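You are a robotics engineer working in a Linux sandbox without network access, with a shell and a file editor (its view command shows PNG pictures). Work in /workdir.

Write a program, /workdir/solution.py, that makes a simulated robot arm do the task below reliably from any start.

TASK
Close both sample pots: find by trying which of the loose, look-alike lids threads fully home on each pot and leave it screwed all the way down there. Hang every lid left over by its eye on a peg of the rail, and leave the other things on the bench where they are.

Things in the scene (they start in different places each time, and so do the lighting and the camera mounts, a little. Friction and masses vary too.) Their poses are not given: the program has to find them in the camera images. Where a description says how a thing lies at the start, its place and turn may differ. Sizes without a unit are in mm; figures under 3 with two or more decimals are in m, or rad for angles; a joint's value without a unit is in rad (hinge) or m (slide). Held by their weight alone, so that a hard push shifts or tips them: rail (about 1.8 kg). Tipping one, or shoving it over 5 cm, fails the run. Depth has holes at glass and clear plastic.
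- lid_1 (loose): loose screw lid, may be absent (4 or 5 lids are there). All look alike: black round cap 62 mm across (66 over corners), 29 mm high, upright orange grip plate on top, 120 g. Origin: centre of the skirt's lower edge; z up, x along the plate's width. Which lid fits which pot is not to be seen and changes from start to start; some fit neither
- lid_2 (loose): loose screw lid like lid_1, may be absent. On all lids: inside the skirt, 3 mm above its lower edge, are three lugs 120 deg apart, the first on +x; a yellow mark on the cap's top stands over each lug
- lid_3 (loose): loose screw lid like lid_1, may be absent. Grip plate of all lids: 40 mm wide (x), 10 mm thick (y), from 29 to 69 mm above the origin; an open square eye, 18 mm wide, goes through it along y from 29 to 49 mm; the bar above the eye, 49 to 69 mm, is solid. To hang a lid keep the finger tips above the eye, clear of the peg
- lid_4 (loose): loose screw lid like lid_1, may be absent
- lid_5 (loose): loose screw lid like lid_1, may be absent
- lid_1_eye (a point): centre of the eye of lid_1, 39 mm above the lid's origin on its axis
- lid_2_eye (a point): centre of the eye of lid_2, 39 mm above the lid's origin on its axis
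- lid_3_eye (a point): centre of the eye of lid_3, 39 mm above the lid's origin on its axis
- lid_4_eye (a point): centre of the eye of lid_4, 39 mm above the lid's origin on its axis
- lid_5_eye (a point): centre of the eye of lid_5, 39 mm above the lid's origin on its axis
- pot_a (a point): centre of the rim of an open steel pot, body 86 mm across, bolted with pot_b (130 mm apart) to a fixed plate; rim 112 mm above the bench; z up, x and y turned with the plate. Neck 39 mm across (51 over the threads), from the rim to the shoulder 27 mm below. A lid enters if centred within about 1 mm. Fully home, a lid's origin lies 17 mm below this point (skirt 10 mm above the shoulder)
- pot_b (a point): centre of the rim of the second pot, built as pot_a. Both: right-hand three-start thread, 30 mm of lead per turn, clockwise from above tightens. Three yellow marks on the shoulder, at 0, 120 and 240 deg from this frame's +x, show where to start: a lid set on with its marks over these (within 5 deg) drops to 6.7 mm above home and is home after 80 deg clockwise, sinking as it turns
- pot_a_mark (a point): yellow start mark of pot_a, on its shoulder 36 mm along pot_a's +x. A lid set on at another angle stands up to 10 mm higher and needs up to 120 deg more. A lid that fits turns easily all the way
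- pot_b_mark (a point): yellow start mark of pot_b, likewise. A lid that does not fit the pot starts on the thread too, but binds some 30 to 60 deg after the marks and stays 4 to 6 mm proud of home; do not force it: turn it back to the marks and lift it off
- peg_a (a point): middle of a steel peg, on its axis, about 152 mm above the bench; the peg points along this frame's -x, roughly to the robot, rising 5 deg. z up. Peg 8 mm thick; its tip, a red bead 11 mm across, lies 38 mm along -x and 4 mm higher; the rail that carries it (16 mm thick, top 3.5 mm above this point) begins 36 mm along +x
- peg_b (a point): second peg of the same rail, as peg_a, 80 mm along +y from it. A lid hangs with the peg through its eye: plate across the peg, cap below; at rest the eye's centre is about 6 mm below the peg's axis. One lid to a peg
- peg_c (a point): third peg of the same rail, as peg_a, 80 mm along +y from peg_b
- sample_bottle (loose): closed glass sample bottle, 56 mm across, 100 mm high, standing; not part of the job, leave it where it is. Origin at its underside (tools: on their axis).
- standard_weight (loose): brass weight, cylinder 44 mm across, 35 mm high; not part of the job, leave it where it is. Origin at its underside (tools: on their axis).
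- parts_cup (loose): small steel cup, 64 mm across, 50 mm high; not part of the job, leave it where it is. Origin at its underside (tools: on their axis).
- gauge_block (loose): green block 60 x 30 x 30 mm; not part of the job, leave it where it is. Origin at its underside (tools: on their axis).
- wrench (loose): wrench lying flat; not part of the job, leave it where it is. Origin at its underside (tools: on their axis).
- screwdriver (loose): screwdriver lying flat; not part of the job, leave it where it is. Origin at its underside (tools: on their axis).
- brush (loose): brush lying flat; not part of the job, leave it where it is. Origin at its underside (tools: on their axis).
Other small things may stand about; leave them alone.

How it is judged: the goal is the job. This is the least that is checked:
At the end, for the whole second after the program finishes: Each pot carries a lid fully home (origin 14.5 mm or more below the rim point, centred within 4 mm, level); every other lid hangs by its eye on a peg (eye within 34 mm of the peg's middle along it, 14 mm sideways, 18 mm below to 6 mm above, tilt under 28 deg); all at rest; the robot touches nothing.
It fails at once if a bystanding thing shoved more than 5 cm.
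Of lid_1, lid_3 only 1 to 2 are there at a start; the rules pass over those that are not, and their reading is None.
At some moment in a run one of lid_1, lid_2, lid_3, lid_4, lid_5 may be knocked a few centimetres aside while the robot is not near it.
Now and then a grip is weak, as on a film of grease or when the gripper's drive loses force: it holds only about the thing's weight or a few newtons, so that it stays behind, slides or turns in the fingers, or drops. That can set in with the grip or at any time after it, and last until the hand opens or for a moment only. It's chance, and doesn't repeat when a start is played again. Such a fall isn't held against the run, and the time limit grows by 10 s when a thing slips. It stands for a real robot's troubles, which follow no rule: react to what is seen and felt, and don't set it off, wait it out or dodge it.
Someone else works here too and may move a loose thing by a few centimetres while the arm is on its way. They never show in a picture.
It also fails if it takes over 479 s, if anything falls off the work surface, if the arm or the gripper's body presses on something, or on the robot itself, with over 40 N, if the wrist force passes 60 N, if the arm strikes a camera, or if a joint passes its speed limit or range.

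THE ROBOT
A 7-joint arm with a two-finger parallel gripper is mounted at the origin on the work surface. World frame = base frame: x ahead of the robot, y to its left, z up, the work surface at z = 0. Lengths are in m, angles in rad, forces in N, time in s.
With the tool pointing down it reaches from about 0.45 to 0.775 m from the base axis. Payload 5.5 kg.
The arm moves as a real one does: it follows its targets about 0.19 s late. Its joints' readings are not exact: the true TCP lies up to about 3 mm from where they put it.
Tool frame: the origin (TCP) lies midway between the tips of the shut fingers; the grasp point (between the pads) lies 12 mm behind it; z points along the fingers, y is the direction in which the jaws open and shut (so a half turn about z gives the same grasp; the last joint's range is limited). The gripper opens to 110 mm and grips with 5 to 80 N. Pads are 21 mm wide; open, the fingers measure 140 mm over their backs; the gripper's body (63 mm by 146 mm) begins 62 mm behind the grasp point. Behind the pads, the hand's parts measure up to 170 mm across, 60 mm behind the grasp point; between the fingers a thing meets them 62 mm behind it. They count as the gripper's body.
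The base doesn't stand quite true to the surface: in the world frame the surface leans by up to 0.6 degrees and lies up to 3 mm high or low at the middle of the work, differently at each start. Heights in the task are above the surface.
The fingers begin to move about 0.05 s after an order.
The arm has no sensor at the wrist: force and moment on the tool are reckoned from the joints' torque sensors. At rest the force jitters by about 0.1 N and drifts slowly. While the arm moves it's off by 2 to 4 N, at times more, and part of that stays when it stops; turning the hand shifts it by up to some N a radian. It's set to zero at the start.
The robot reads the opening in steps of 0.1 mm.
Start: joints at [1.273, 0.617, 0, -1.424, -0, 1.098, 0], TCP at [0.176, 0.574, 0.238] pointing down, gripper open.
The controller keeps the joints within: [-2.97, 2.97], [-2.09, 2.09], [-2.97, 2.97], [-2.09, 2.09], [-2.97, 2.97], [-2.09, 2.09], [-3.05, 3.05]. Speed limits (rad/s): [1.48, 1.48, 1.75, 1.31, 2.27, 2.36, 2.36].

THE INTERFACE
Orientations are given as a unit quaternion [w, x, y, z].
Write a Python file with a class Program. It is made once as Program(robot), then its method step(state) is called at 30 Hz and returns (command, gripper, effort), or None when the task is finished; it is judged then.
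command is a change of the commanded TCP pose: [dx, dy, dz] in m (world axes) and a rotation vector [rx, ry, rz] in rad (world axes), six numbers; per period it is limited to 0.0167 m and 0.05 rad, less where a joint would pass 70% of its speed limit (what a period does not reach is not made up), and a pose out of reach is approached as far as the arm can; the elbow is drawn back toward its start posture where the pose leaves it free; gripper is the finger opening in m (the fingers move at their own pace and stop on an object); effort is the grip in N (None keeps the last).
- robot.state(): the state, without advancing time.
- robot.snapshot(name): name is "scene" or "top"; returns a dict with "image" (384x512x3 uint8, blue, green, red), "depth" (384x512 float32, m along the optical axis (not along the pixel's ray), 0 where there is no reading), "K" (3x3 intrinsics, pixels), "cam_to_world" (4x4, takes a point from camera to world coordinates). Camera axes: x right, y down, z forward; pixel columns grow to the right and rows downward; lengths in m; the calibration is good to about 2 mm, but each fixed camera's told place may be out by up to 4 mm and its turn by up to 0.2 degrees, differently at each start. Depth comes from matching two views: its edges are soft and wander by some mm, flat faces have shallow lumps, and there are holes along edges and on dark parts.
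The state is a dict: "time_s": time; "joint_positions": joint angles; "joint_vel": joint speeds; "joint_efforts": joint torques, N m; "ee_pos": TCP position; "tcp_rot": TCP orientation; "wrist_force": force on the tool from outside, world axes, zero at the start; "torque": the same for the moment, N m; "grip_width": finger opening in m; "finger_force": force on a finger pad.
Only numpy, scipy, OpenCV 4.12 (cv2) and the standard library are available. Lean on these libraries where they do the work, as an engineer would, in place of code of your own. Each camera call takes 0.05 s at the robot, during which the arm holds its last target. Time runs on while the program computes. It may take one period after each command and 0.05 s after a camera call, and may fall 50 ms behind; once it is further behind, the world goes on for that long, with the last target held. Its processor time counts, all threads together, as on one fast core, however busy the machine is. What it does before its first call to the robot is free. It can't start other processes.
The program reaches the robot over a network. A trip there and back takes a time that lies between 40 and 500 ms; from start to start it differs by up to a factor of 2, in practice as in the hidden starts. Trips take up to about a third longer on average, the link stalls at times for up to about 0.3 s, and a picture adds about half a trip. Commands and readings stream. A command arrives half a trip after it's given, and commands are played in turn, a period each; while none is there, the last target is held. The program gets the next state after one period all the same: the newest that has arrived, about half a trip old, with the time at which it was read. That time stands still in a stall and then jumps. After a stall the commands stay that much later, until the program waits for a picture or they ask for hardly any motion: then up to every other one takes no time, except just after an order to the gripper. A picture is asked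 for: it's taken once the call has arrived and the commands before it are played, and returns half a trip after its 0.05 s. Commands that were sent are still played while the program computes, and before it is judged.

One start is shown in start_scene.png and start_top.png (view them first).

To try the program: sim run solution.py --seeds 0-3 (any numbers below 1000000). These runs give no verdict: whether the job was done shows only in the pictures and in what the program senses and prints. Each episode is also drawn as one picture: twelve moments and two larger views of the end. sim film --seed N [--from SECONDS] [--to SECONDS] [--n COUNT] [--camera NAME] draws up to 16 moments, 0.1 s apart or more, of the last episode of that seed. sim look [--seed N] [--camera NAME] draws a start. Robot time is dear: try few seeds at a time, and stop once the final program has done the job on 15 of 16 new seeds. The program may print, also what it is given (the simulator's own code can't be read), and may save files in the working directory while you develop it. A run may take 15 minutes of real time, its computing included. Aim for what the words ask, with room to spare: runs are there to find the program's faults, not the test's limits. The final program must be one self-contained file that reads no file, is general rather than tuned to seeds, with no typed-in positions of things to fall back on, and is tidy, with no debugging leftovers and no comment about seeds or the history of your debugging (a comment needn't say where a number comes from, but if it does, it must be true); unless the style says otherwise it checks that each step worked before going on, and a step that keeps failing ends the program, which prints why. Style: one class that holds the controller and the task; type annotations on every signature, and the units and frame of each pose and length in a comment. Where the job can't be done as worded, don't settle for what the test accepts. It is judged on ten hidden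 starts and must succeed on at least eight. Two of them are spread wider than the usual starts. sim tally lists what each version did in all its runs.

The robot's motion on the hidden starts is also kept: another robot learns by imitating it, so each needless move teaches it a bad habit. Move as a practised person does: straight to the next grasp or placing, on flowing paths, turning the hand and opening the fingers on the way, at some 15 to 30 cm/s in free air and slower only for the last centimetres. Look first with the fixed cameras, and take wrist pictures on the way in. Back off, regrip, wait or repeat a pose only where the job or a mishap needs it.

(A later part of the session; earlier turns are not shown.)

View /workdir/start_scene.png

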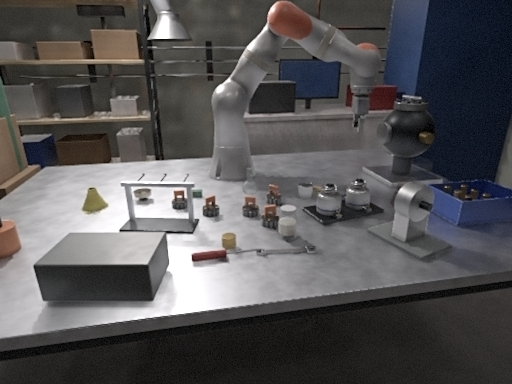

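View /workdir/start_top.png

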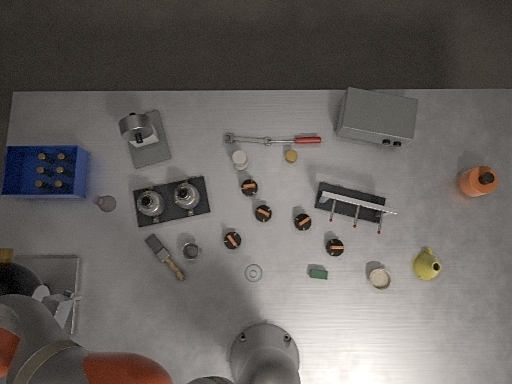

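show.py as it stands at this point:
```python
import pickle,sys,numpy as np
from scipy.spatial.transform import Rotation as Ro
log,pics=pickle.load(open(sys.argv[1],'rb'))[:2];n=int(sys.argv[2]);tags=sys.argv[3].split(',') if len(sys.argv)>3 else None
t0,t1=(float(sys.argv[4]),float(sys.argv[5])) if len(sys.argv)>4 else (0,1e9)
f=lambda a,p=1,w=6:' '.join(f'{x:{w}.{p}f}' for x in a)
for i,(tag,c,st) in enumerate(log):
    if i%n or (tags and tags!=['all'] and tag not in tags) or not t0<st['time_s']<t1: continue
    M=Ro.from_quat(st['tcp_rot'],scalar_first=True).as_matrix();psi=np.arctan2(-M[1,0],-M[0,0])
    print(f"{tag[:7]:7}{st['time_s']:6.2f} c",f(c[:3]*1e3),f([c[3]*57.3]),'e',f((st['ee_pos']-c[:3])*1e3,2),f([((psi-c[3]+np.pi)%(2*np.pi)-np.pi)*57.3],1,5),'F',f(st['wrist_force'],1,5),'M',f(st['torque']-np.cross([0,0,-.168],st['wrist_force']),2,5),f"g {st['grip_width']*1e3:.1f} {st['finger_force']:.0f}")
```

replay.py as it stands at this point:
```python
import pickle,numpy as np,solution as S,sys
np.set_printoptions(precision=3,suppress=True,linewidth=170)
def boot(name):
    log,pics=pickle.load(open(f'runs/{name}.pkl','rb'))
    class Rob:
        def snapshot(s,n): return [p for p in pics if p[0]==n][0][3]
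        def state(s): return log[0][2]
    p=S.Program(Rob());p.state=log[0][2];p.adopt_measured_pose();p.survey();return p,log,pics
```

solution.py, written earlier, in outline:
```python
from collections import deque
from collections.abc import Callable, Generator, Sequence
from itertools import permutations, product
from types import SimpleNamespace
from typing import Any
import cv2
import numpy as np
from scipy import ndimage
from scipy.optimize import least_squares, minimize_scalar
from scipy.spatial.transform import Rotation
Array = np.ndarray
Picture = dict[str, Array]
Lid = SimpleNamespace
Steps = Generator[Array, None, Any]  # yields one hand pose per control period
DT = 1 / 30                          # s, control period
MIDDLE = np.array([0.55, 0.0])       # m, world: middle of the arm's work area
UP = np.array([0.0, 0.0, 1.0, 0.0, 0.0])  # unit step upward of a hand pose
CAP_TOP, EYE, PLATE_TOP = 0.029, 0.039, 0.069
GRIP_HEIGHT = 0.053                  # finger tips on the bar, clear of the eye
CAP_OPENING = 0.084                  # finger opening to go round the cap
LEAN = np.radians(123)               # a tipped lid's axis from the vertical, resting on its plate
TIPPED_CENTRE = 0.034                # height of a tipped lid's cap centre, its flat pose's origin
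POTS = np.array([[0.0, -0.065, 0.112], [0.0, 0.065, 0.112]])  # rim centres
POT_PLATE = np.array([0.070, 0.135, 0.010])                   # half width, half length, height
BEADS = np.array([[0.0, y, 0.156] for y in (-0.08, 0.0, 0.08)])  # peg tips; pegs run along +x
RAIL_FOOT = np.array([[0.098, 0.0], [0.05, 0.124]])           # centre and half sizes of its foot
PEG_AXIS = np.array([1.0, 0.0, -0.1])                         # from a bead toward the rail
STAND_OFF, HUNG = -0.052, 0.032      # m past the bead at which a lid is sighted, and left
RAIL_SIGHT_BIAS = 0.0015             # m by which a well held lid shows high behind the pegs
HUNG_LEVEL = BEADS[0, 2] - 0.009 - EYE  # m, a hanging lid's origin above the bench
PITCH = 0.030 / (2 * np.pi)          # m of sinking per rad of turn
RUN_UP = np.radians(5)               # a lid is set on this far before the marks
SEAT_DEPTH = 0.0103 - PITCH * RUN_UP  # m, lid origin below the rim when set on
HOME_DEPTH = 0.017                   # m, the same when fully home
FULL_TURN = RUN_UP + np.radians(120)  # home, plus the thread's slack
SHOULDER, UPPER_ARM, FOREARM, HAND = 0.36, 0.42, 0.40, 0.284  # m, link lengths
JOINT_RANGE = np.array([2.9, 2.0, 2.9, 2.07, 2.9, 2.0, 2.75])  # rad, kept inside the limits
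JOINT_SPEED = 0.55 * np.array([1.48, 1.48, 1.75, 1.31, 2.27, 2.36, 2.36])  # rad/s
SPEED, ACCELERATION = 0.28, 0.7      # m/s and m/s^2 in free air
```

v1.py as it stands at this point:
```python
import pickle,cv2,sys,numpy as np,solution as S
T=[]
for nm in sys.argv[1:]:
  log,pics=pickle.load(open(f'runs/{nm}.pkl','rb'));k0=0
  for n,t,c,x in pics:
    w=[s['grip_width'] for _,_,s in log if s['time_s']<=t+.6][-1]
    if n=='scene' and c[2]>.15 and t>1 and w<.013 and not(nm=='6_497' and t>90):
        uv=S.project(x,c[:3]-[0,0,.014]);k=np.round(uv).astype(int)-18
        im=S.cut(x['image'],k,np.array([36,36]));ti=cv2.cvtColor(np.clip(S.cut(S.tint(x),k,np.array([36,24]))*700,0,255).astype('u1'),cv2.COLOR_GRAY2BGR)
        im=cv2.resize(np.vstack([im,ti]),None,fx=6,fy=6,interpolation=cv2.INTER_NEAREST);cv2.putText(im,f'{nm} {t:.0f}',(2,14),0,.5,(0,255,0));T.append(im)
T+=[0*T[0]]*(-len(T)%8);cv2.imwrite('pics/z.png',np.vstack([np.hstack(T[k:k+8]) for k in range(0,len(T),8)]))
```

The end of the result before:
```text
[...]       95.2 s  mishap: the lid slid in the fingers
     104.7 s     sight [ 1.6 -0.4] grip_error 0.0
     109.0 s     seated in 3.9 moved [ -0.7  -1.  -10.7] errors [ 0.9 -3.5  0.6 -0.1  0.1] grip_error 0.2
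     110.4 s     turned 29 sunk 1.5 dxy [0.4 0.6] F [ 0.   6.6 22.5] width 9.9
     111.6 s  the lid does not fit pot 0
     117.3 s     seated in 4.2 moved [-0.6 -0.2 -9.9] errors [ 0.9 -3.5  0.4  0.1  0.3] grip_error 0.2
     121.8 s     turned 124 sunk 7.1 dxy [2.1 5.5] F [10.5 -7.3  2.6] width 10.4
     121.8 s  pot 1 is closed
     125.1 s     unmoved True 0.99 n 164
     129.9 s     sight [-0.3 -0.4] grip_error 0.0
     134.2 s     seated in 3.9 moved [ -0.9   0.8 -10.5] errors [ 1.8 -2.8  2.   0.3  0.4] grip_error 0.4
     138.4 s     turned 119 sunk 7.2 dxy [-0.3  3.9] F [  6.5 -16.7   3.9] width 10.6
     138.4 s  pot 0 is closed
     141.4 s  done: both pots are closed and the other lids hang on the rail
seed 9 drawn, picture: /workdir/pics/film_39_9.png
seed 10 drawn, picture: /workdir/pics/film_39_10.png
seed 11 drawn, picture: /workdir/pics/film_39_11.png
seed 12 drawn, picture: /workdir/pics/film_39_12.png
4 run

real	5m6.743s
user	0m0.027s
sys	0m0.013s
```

View /workdir/pics/ends1.png

View /workdir/pics/ends.png

```bash
cd /workdir && python3 show.py runs/r43956.pkl 4 all 10.5 15 | cut -c1-135; echo;  python3 show.py runs/r43956.pkl 5 all 30 36 | cut -c1-135; echo; python3 show.py runs/r51015.pkl 6 all 76 80.2 | cut -c1-135; python3 show.py runs/r51015.pkl 6 all 91 95.4 | cut -c1-135; python3 - <<'E'
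from replay import *
from solution import *
log,pics=pickle.load(open('runs/r51015.pkl','rb'));top=pics[1][3];b=(relief(top)[2]+relief(pics[0][3])[2])/2*[1,1,.25]
r=find_rail(pics[3][3],b);print(r);uv=project(top,place(b,r,BEADS));T=[]
for t in (top,pics[3][3]):
    red=red_spots(t);print([cut(red,np.round(q).astype(int)-2,np.array([5,5])).max() for q in uv])
    k=np.round(uv.mean(0)).astype(int)-[50,35];T.append(np.vstack([cut(t['image'],k,np.array([100,60])),cv2.cvtColor(np.clip(cut(red,k,np.array([100,60]))*2000,0,255).astype('u1'),8)]))
cv2.imwrite('pics/z.png',cv2.resize(np.hstack(T),None,fx=7,fy=7,interpolation=0))
E
```

View /workdir/pics/z.png

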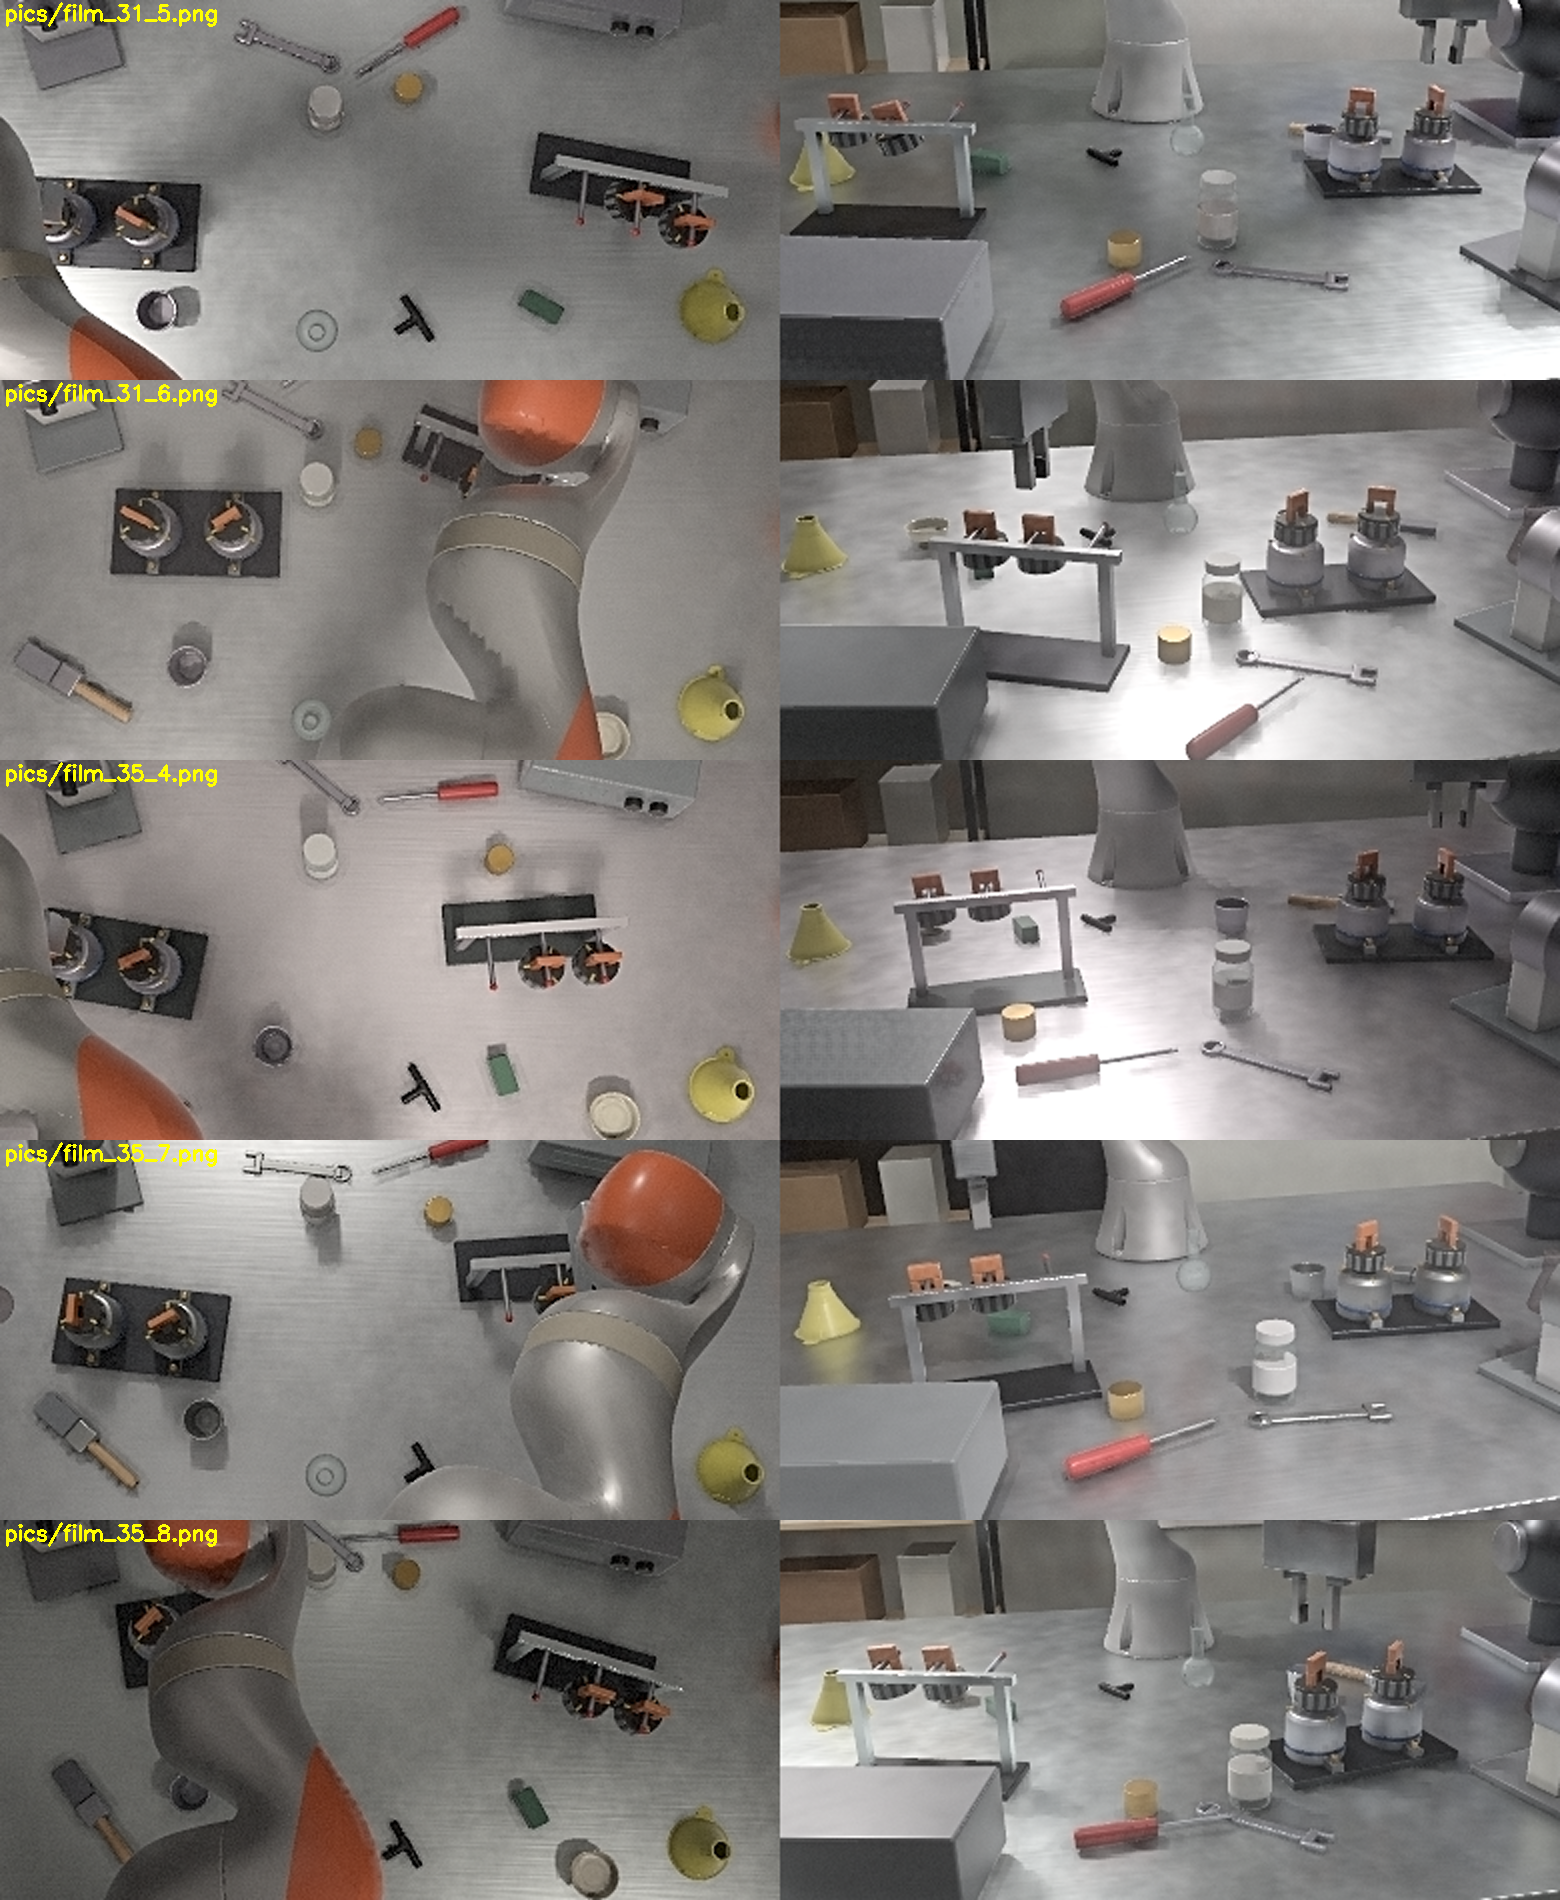

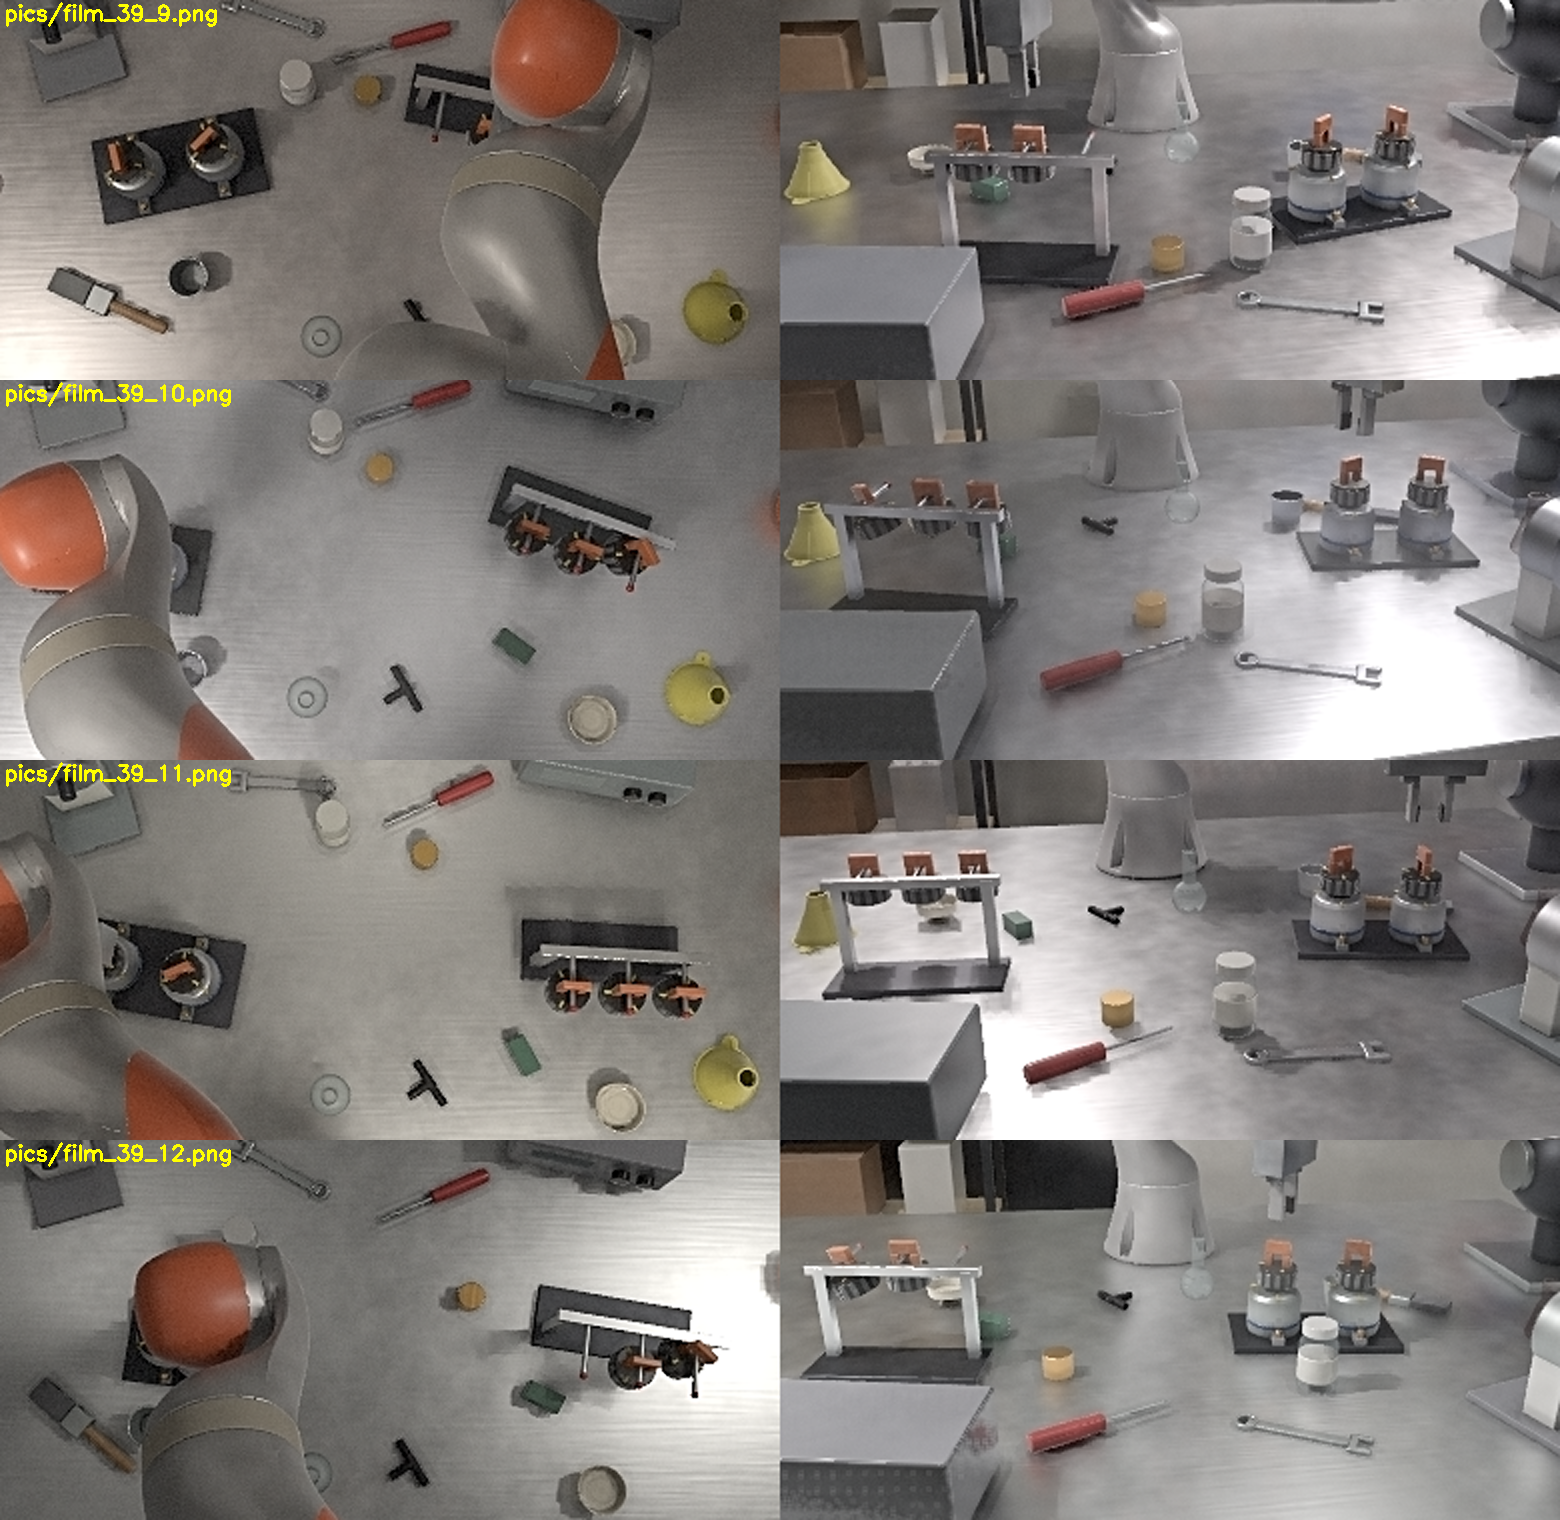

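```text
seat    10.62 c  474.4  255.8  163.3  114.5 e   0.13   0.07   0.29  -0.0 F   3.0   0.2   3.2 M -0.05  0.09  0.07 g 9.7 40
seat    10.76 c  474.4  255.8  162.8  114.5 e   0.16   0.07   0.64  -0.0 F   3.1   0.2   3.3 M -0.04  0.09  0.07 g 9.7 40
seat    10.87 c  474.4  255.8  162.2  114.5 e   0.17   0.07   1.27  -0.0 F   3.1   0.1   3.2 M -0.04  0.08  0.08 g 9.7 40
seat    11.02 c  474.4  255.8  161.6  114.5 e   0.17   0.07   1.80  -0.0 F   3.1   0.1   3.1 M -0.02  0.08  0.07 g 9.7 40
seat    11.15 c  474.4  255.8  161.5  114.5 e   0.17   0.06   1.80  -0.0 F   3.1   0.1   3.3 M -0.03  0.08  0.07 g 9.7 40
seat    11.29 c  474.4  255.8  161.0  114.5 e   0.20   0.08   1.79  -0.0 F   3.6   0.0   3.1 M  0.01  0.08  0.07 g 9.7 40
seat    11.42 c  474.4  255.8  160.4  114.5 e   0.21   0.08   1.80  -0.0 F   3.8   0.1   2.7 M  0.02  0.09  0.07 g 9.7 40
seat    11.55 c  474.6  255.9  160.0  114.5 e   0.01  -0.05   1.80  -0.0 F   3.9  -0.0   2.5 M  0.04  0.10  0.06 g 9.7 40
seat    11.68 c  474.6  255.9  159.8  114.5 e   0.01  -0.01   1.80  -0.0 F   3.3   0.2   4.8 M -0.01  0.12  0.07 g 9.7 40
seat    11.81 c  474.6  255.9  160.7  114.5 e  -0.01   0.06   0.49   0.0 F   0.8   0.2  12.1 M -0.05  0.14  0.07 g 9.7 40
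seat    11.96 c  474.6  255.9  160.7  114.5 e   0.03   0.22   0.23   0.0 F  -2.9  -0.1  22.5 M -0.12  0.25  0.03 g 9.7 40
seat    12.08 c  474.9  255.8  160.7  114.5 e  -0.25   0.40   0.02   0.0 F  -5.5  -0.2  29.5 M -0.19  0.31  0.01 g 9.7 40
seat    12.22 c  475.6  255.6  160.7  114.5 e  -0.89   0.58   0.01   0.0 F  -4.0  -0.8  25.1 M -0.18  0.29  0.00 g 9.7 40
seat    12.35 c  475.6  255.6  160.7  114.5 e  -0.85   0.48   0.24   0.0 F  -1.8  -0.6  18.3 M -0.11  0.29  0.02 g 9.7 40
seat    12.48 c  475.6  255.6  160.7  114.5 e  -0.82   0.45   0.31   0.0 F  -1.7  -0.3  16.8 M -0.12  0.30  0.03 g 9.7 40
seat    12.62 c  475.6  255.6  160.7  114.5 e  -0.48   0.38   0.34   0.0 F  -2.0   0.4  15.9 M -0.03  0.33  0.05 g 9.7 40
seat    12.76 c  475.6  255.6  160.7  114.5 e  -0.06   0.30   0.39   0.0 F  -0.6   0.5  13.7 M  0.03  0.28  0.07 g 9.7 40
seat    12.88 c  475.6  255.6  160.7  114.5 e   0.10   0.27   0.41   0.0 F  -0.5   0.7  13.5 M  0.01  0.27  0.07 g 9.7 40
seat    13.03 c  475.6  255.6  160.6  114.5 e   0.12   0.25   0.42   0.0 F  -0.4   0.8  13.2 M -0.00  0.25  0.07 g 9.7 40
seat    13.15 c  475.6  255.6  160.6  114.5 e   0.14   0.27   0.41   0.0 F  -0.5   0.8  13.5 M -0.00  0.25  0.08 g 9.7 40
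seat    13.28 c  475.6  255.6  160.6  114.5 e   0.15   0.28   0.40   0.0 F  -0.5   0.8  13.8 M  0.02  0.24  0.08 g 9.7 40
seat    13.43 c  475.6  255.6  160.6  114.5 e   0.15   0.28   0.40   0.0 F  -0.5   0.8  14.0 M  0.00  0.24  0.08 g 9.7 40
seat    13.54 c  475.6  255.6  160.6  114.5 e   0.15   0.29   0.40   0.0 F  -0.6   0.9  14.0 M  0.01  0.24  0.07 g 9.7 40
seat    13.68 c  475.6  255.6  160.6  114.5 e   0.15   0.28   0.40   0.0 F  -0.7   0.9  14.0 M  0.01  0.22  0.08 g 9.7 40
seat    13.82 c  475.6  255.6  160.6  114.5 e   0.15   0.28   0.39   0.0 F  -0.7   0.8  14.1 M  0.02  0.23  0.07 g 9.7 40
seat    13.96 c  475.6  255.6  160.6  114.5 e   0.15   0.27   0.39   0.0 F  -0.6   0.8  14.2 M  0.02  0.24  0.07 g 9.7 40
seat    14.09 c  475.6  255.6  161.2  114.5 e   0.15   0.27  -0.22   0.0 F  -0.6   0.8  14.2 M  0.01  0.25  0.08 g 9.7 40
seat    14.22 c  475.6  255.6  167.1  114.5 e   0.15   0.28  -6.12   0.0 F  -0.7   0.8  14.2 M  0.00  0.24  0.07 g 9.7 40
seat    14.35 c  475.6  255.6  173.8  114.5 e   0.16   0.27 -12.78   0.0 F  -0.6   0.9  14.2 M -0.01  0.24  0.07 g 9.7 40
seat    14.47 c  475.6  255.6  180.5  114.5 e   0.15   0.26 -19.42   0.0 F  -0.3   0.8  13.0 M  0.01  0.23  0.07 g 9.7 40
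set_dow 14.62 c  475.7  255.7  182.9  114.5 e  -0.13  -0.03 -20.37   0.0 F   2.3  -0.2  -0.8 M -0.00  0.38  0.09 g 9.7 40
set_dow 14.74 c  481.3  257.1  189.5  114.4 e  -5.72  -1.48 -22.34   0.1 F   2.4  -0.2   0.0 M -0.01  0.40  0.09 g 9.7 40
set_dow 14.88 c  501.6  262.3  194.8  114.1 e -26.01  -6.69 -21.14   0.4 F   2.0   0.3   0.3 M -0.11  0.34  0.09 g 9.7 40

seat    30.04 c  474.5  255.6  163.3  114.5 e  -0.07   0.02   3.22  -0.0 F   0.3  -0.1   0.5 M -0.07 -0.02  0.01 g 9.7 40
seat    30.23 c  474.5  255.6  163.3  114.5 e   0.12   0.06   0.62  -0.0 F   1.2   0.0   2.8 M -0.01 -0.25 -0.00 g 9.7 40
seat    30.38 c  474.5  255.6  163.0  114.5 e   0.17   0.08   0.53  -0.0 F   1.3   0.0   3.0 M  0.00 -0.29 -0.02 g 9.7 40
seat    30.55 c  474.5  255.6  162.2  114.5 e   0.18   0.07   1.26  -0.0 F   1.5   0.1   2.9 M -0.01 -0.26 -0.01 g 9.7 40
seat    30.73 c  474.5  255.6  161.6  114.5 e   0.18   0.07   1.80  -0.0 F   1.6   0.1   3.0 M -0.01 -0.25 -0.01 g 9.7 40
seat    30.88 c  474.5  255.6  161.3  114.5 e   0.20   0.09   1.80  -0.0 F   1.7   0.2   3.0 M -0.02 -0.29 -0.01 g 9.7 40
seat    31.06 c  474.5  255.6  160.7  114.5 e   0.22   0.08   1.72  -0.0 F   2.1   0.0   2.7 M  0.02 -0.28 -0.01 g 9.7 40
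seat    31.22 c  474.5  255.6  160.0  114.5 e   0.21   0.08   1.80  -0.0 F   1.9   0.2   3.1 M -0.00 -0.27 -0.00 g 9.7 40
seat    31.38 c  474.5  255.6  159.7  114.5 e   0.21   0.14   1.80  -0.0 F   0.2   0.4   7.7 M -0.06 -0.31 -0.01 g 9.7 40
seat    31.56 c  474.6  255.5  160.8  114.5 e   0.05   0.32   0.33   0.0 F  -3.4   0.4  18.8 M -0.14 -0.20 -0.02 g 9.7 40
seat    31.72 c  475.4  255.2  160.8  114.5 e  -0.72   0.80   0.04   0.0 F  -6.4   0.2  28.6 M -0.20 -0.14 -0.05 g 9.7 40
seat    31.88 c  475.8  254.8  160.8  114.5 e  -1.11   1.15   0.12   0.0 F  -4.0  -0.3  21.5 M -0.18 -0.15 -0.03 g 9.7 40
seat    32.05 c  475.7  254.5  160.9  114.5 e  -0.93   1.30   0.28   0.0 F  -3.8   0.7  17.5 M -0.09 -0.08 -0.01 g 9.7 40
seat    32.21 c  475.8  254.5  160.8  114.5 e  -0.55   1.11   0.38   0.0 F  -1.9   1.0  12.0 M -0.02 -0.16  0.00 g 9.7 40
seat    32.38 c  476.6  254.4  160.5  114.5 e  -0.65   0.61   0.53   0.0 F   0.9  -0.2   8.4 M -0.01 -0.32  0.00 g 9.7 40
seat    32.56 c  477.1  254.6  160.2  114.5 e  -1.00   0.11   0.90  -0.0 F   1.6  -0.7   5.7 M -0.09 -0.37 -0.01 g 9.7 40
seat    32.71 c  476.3  254.5  159.3  114.5 e  -0.08   0.04   1.65  -0.0 F   1.5  -1.0   5.9 M -0.15 -0.31 -0.01 g 9.7 40
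seat    32.88 c  476.7  253.9  158.9  114.5 e  -0.04   0.45   1.80  -0.0 F   1.2  -2.3   4.9 M -0.29 -0.29 -0.05 g 9.7 40
seat    33.05 c  477.2  253.8  158.5  114.5 e  -0.13   0.63   1.80  -0.0 F   2.1  -2.5   4.9 M -0.32 -0.36 -0.04 g 9.7 40
seat    33.23 c  477.5  253.4  157.9  114.5 e  -0.57   0.89   1.80  -0.0 F   3.6  -3.1   6.4 M -0.41 -0.57 -0.05 g 9.7 40
seat    33.38 c  477.7  253.3  157.5  114.5 e  -0.54   0.62   1.80  -0.0 F   3.8  -2.6   5.7 M -0.26 -0.51 -0.03 g 9.7 40
seat    33.55 c  477.9  253.3  157.0  114.5 e  -0.36   0.50   1.80  -0.0 F   3.6  -1.7   5.0 M -0.26 -0.44 -0.02 g 9.7 40
seat    33.73 c  478.1  253.1  156.4  114.5 e  -0.30   0.33   1.80  -0.0 F   3.4  -1.7   4.6 M -0.19 -0.44 -0.03 g 9.7 40
seat    33.89 c  478.3  253.2  155.9  114.5 e  -0.22   0.15   1.80  -0.0 F   3.6  -1.2   5.2 M -0.09 -0.43 -0.03 g 9.7 40
seat    34.05 c  478.4  253.4  155.6  114.5 e  -0.13   0.01   1.80  -0.0 F   3.7  -0.3   5.5 M  0.01 -0.43 -0.02 g 9.7 40
seat    34.23 c  478.8  253.4  154.9  114.5 e  -0.26  -0.06   1.80  -0.0 F   4.0  -0.2   4.3 M  0.03 -0.46 -0.02 g 9.7 40
seat    34.38 c  479.3  253.3  154.5  114.5 e  -0.51   0.04   1.80  -0.0 F   4.6  -0.4   2.9 M -0.03 -0.53 -0.04 g 9.7 40
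seat    34.54 c  479.4  253.3  154.0  114.5 e  -0.48   0.06   1.80  -0.0 F   4.5  -0.6   2.6 M -0.03 -0.49 -0.04 g 9.7 40
seat    34.72 c  479.4  253.4  153.4  114.5 e  -0.25   0.02   1.80  -0.0 F   3.6  -0.1   1.8 M -0.00 -0.42 -0.02 g 9.7 40
seat    34.89 c  479.3  253.4  152.8  114.5 e   0.09  -0.02   1.80  -0.0 F   2.5  -0.0   1.6 M -0.06 -0.30 -0.01 g 9.7 40
seat    35.06 c  479.3  253.4  152.3  114.5 e   0.19   0.00   1.80  -0.0 F   2.2  -0.1   1.6 M -0.08 -0.25  0.00 g 9.7 40
seat    35.23 c  479.5  253.3  151.8  114.5 e   0.04   0.10   1.80  -0.0 F   2.2   0.2   1.7 M -0.11 -0.22  0.02 g 9.7 40
seat    35.38 c  479.4  253.3  151.2  114.5 e   0.08   0.13   1.80  -0.0 F   2.5   0.1   1.8 M -0.11 -0.19  0.01 g 9.7 40
seat    35.54 c  479.5  253.3  150.8  114.5 e   0.08   0.10   1.80  -0.0 F   1.4   0.1   4.8 M -0.11 -0.18  0.02 g 9.7 40
screw   35.71 c  479.5  253.3  151.9  112.4 e   0.20   0.11   0.32   2.1 F  -1.2  -0.6  14.7 M -0.16 -0.09 -0.01 g 9.7 40
screw   35.88 c  479.2  253.2  152.2  107.2 e   0.57   0.26  -0.21   7.4 F  -3.9  -1.7  27.1 M -0.18  0.02 -0.05 g 9.7 40

seat    76.05 c  484.5  136.6  160.2   -1.5 e  -0.32  -0.04   1.79   0.0 F  -1.5   1.9   0.3 M -0.94 -0.53 -0.39 g 9.9 31
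seat    76.25 c  484.5  136.7  159.4   -1.5 e  -0.39  -0.16   1.80   0.0 F  -1.6   1.7   0.4 M -0.92 -0.55 -0.41 g 9.9 31
seat    76.45 c  484.8  136.9  158.7   -1.5 e  -0.48  -0.26   1.80   0.0 F  -1.5   1.7   0.4 M -0.88 -0.52 -0.38 g 9.9 31
seat    76.64 c  484.8  136.9  157.9   -1.5 e  -0.37  -0.22   1.80   0.0 F  -1.6   1.6   0.3 M -0.84 -0.52 -0.38 g 9.9 31
seat    76.84 c  484.9  136.9  157.2   -1.5 e  -0.21  -0.14   1.80  -0.0 F  -1.3   1.8   0.3 M -0.92 -0.45 -0.35 g 9.9 31
seat    77.04 c  485.0  136.9  156.4   -1.5 e  -0.25  -0.02   1.80   0.0 F  -1.5   1.8   0.5 M -0.99 -0.47 -0.39 g 9.9 31
seat    77.25 c  485.0  136.8  155.6   -1.5 e  -0.17   0.13   1.80  -0.0 F  -1.7   1.5   0.6 M -1.09 -0.43 -0.39 g 9.9 31
seat    77.45 c  484.9  136.5  154.8   -1.5 e  -0.01   0.30   1.80  -0.0 F  -1.4   1.6   0.9 M -1.21 -0.29 -0.35 g 9.9 31
seat    77.64 c  484.8  136.5  154.1   -1.5 e   0.18   0.29   1.80  -0.0 F  -1.1   1.8   0.7 M -1.17 -0.20 -0.30 g 9.9 31
seat    77.85 c  484.8  136.3  153.3   -1.5 e   0.12   0.29   1.80  -0.0 F  -0.9   2.1   0.7 M -1.16 -0.25 -0.31 g 9.9 31
seat    78.03 c  484.6  136.2  152.6   -1.5 e   0.23   0.35   1.80   0.0 F  -0.7   2.4   0.5 M -1.17 -0.18 -0.28 g 9.9 31
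seat    78.24 c  484.8  136.4  151.9   -1.5 e   0.04   0.03   1.80   0.0 F  -0.7   2.7   4.3 M -1.07 -0.24 -0.30 g 9.9 31
seat    78.44 c  484.8  136.4  151.2   -1.5 e  -0.05  -0.08   1.80   0.0 F  -0.7   3.0   4.3 M -1.07 -0.28 -0.31 g 9.9 31
seat    78.65 c  484.8  136.4  150.4   -1.5 e   0.01  -0.02   1.80  -0.0 F  -1.2   2.4   4.0 M -1.04 -0.39 -0.37 g 9.9 31
seat    78.84 c  484.8  136.4  149.7   -1.5 e   0.06   0.02   1.80   0.0 F  -1.3   2.1   3.9 M -1.01 -0.43 -0.39 g 9.9 31
seat    79.04 c  484.9  136.4  149.0   -1.5 e  -0.04  -0.00   1.80  -0.0 F  -1.3   2.0   3.7 M -0.98 -0.45 -0.38 g 9.9 31
seat    79.25 c  485.0  136.4  148.2   -1.5 e  -0.15  -0.05   1.80  -0.0 F  -1.4   2.0   3.5 M -0.93 -0.47 -0.38 g 9.9 31
seat    79.44 c  485.1  136.4  147.5   -1.5 e  -0.09  -0.00   1.80   0.0 F  -1.4   2.0   3.4 M -0.98 -0.46 -0.39 g 9.9 31
seat    79.64 c  485.2  136.4  146.8   -1.5 e  -0.12   0.01   1.80  -0.0 F  -1.5   1.8   3.5 M -1.00 -0.48 -0.39 g 9.9 31
seat    79.84 c  485.4  136.3  146.5   -1.5 e  -0.21   0.05   1.34   0.0 F  -1.6   2.1   3.4 M -1.07 -0.50 -0.42 g 9.9 31
search  80.05 c  485.4  136.3  151.3   -1.5 e  -0.09   0.02  -4.28  -0.0 F  -1.5   2.4   3.1 M -1.13 -0.45 -0.40 g 9.9 31
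seat    91.17 c  484.1  136.1  160.8   -1.5 e  -0.13   0.03   1.78   0.0 F  -0.3   2.4  -0.1 M -1.06 -0.08 -0.22 g 9.9 13
seat    91.37 c  484.2  136.1  160.1   -1.5 e  -0.21  -0.01   1.80   0.0 F  -0.4   2.5   1.3 M -1.00 -0.13 -0.25 g 10.0 7
seat    91.57 c  484.5  136.1  159.4   -1.5 e  -0.38  -0.00   1.80   0.0 F  -0.7   2.5   1.4 M -1.05 -0.21 -0.28 g 10.0 7
seat    91.77 c  484.4  136.0  158.6   -1.5 e  -0.28   0.14   1.80   0.0 F  -0.6   2.5   1.8 M -1.15 -0.15 -0.28 g 10.0 7
seat    91.95 c  484.7  135.9  157.9   -1.5 e  -0.37   0.22   1.80   0.0 F  -0.8   2.5   1.8 M -1.18 -0.20 -0.32 g 10.0 7
seat    92.17 c  485.1  135.5  157.1   -1.5 e  -0.68   0.49   1.80   0.0 F  -1.0   2.9   1.6 M -1.28 -0.32 -0.37 g 10.0 7
seat    92.37 c  485.6  135.5  156.3   -1.5 e  -0.95   0.44   1.80   0.0 F  -1.2   2.9   1.7 M -1.20 -0.38 -0.39 g 10.0 7
seat    92.57 c  486.0  135.3  155.5   -1.5 e  -0.96   0.32   1.80   0.0 F  -1.1   3.0   1.6 M -1.19 -0.37 -0.38 g 10.0 7
seat    92.77 c  486.5  135.3  154.8   -1.5 e  -1.04   0.26   1.80   0.0 F  -1.2   2.6   1.5 M -1.15 -0.42 -0.39 g 10.0 7
seat    92.95 c  486.7  135.1  154.1   -1.5 e  -0.88   0.34   1.80   0.0 F  -0.9   3.0   1.6 M -1.20 -0.31 -0.35 g 10.0 7
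seat    93.17 c  487.0  135.1  153.3   -1.5 e  -0.66   0.22   1.80   0.0 F  -1.0   3.0   1.5 M -1.13 -0.29 -0.34 g 10.0 7
seat    93.37 c  487.3  135.1  152.5   -1.5 e  -0.60   0.08   1.80   0.0 F  -0.8   3.6   1.4 M -1.07 -0.25 -0.32 g 10.0 7
seat    93.56 c  487.4  135.2  151.8   -1.5 e  -0.58  -0.03   1.80   0.0 F  -1.0   3.4   1.6 M -1.01 -0.26 -0.31 g 10.0 7
seat    93.75 c  487.8  135.2  151.1   -1.5 e  -0.54   0.00   1.80   0.0 F  -0.8   3.4   1.6 M -1.04 -0.25 -0.32 g 10.0 7
seat    93.97 c  488.0  135.3  150.3   -1.5 e  -0.66  -0.09   1.80   0.0 F  -1.0   2.9   1.5 M -0.98 -0.30 -0.33 g 10.0 7
seat    94.17 c  488.5  135.4  149.5   -1.5 e  -0.85  -0.18   1.80   0.0 F  -1.2   2.7   1.3 M -0.95 -0.36 -0.34 g 10.0 7
seat    94.37 c  489.0  135.3  148.8   -1.5 e  -1.08  -0.00   1.80   0.0 F  -1.4   2.6   1.2 M -1.04 -0.41 -0.38 g 10.0 7
seat    94.56 c  489.6  135.2  148.1   -1.5 e  -1.26   0.18   1.80   0.0 F  -1.6   2.5   1.4 M -1.12 -0.51 -0.43 g 10.0 7
seat    94.77 c  490.3  135.1  147.3   -1.5 e  -1.41   0.22   1.80   0.0 F  -1.7   3.0   1.3 M -1.13 -0.52 -0.45 g 10.0 7
seat    94.96 c  490.7  135.3  146.6   -1.5 e  -1.28   0.04   1.80   0.0 F  -1.7   3.1   1.5 M -1.06 -0.50 -0.42 g 10.0 7
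seat    95.16 c  490.8  135.2  146.4   -1.5 e  -0.74   0.03   1.17   0.0 F  -1.7   3.1   1.7 M -1.02 -0.47 -0.41 g 10.0 7
search  95.37 c  490.8  135.2  153.0   -1.5 e  -0.27   0.03  -6.12   0.0 F  -1.3   2.3   0.9 M -1.09 -0.45 -0.38 g 13.0 0
[ 0.427 -0.424 -0.164]
[np.float32(0.030040424), np.float32(0.08348733), np.float32(0.121902734)]
[np.float32(0.061105516), np.float32(0.08277596), np.float32(0.08395448)]
```

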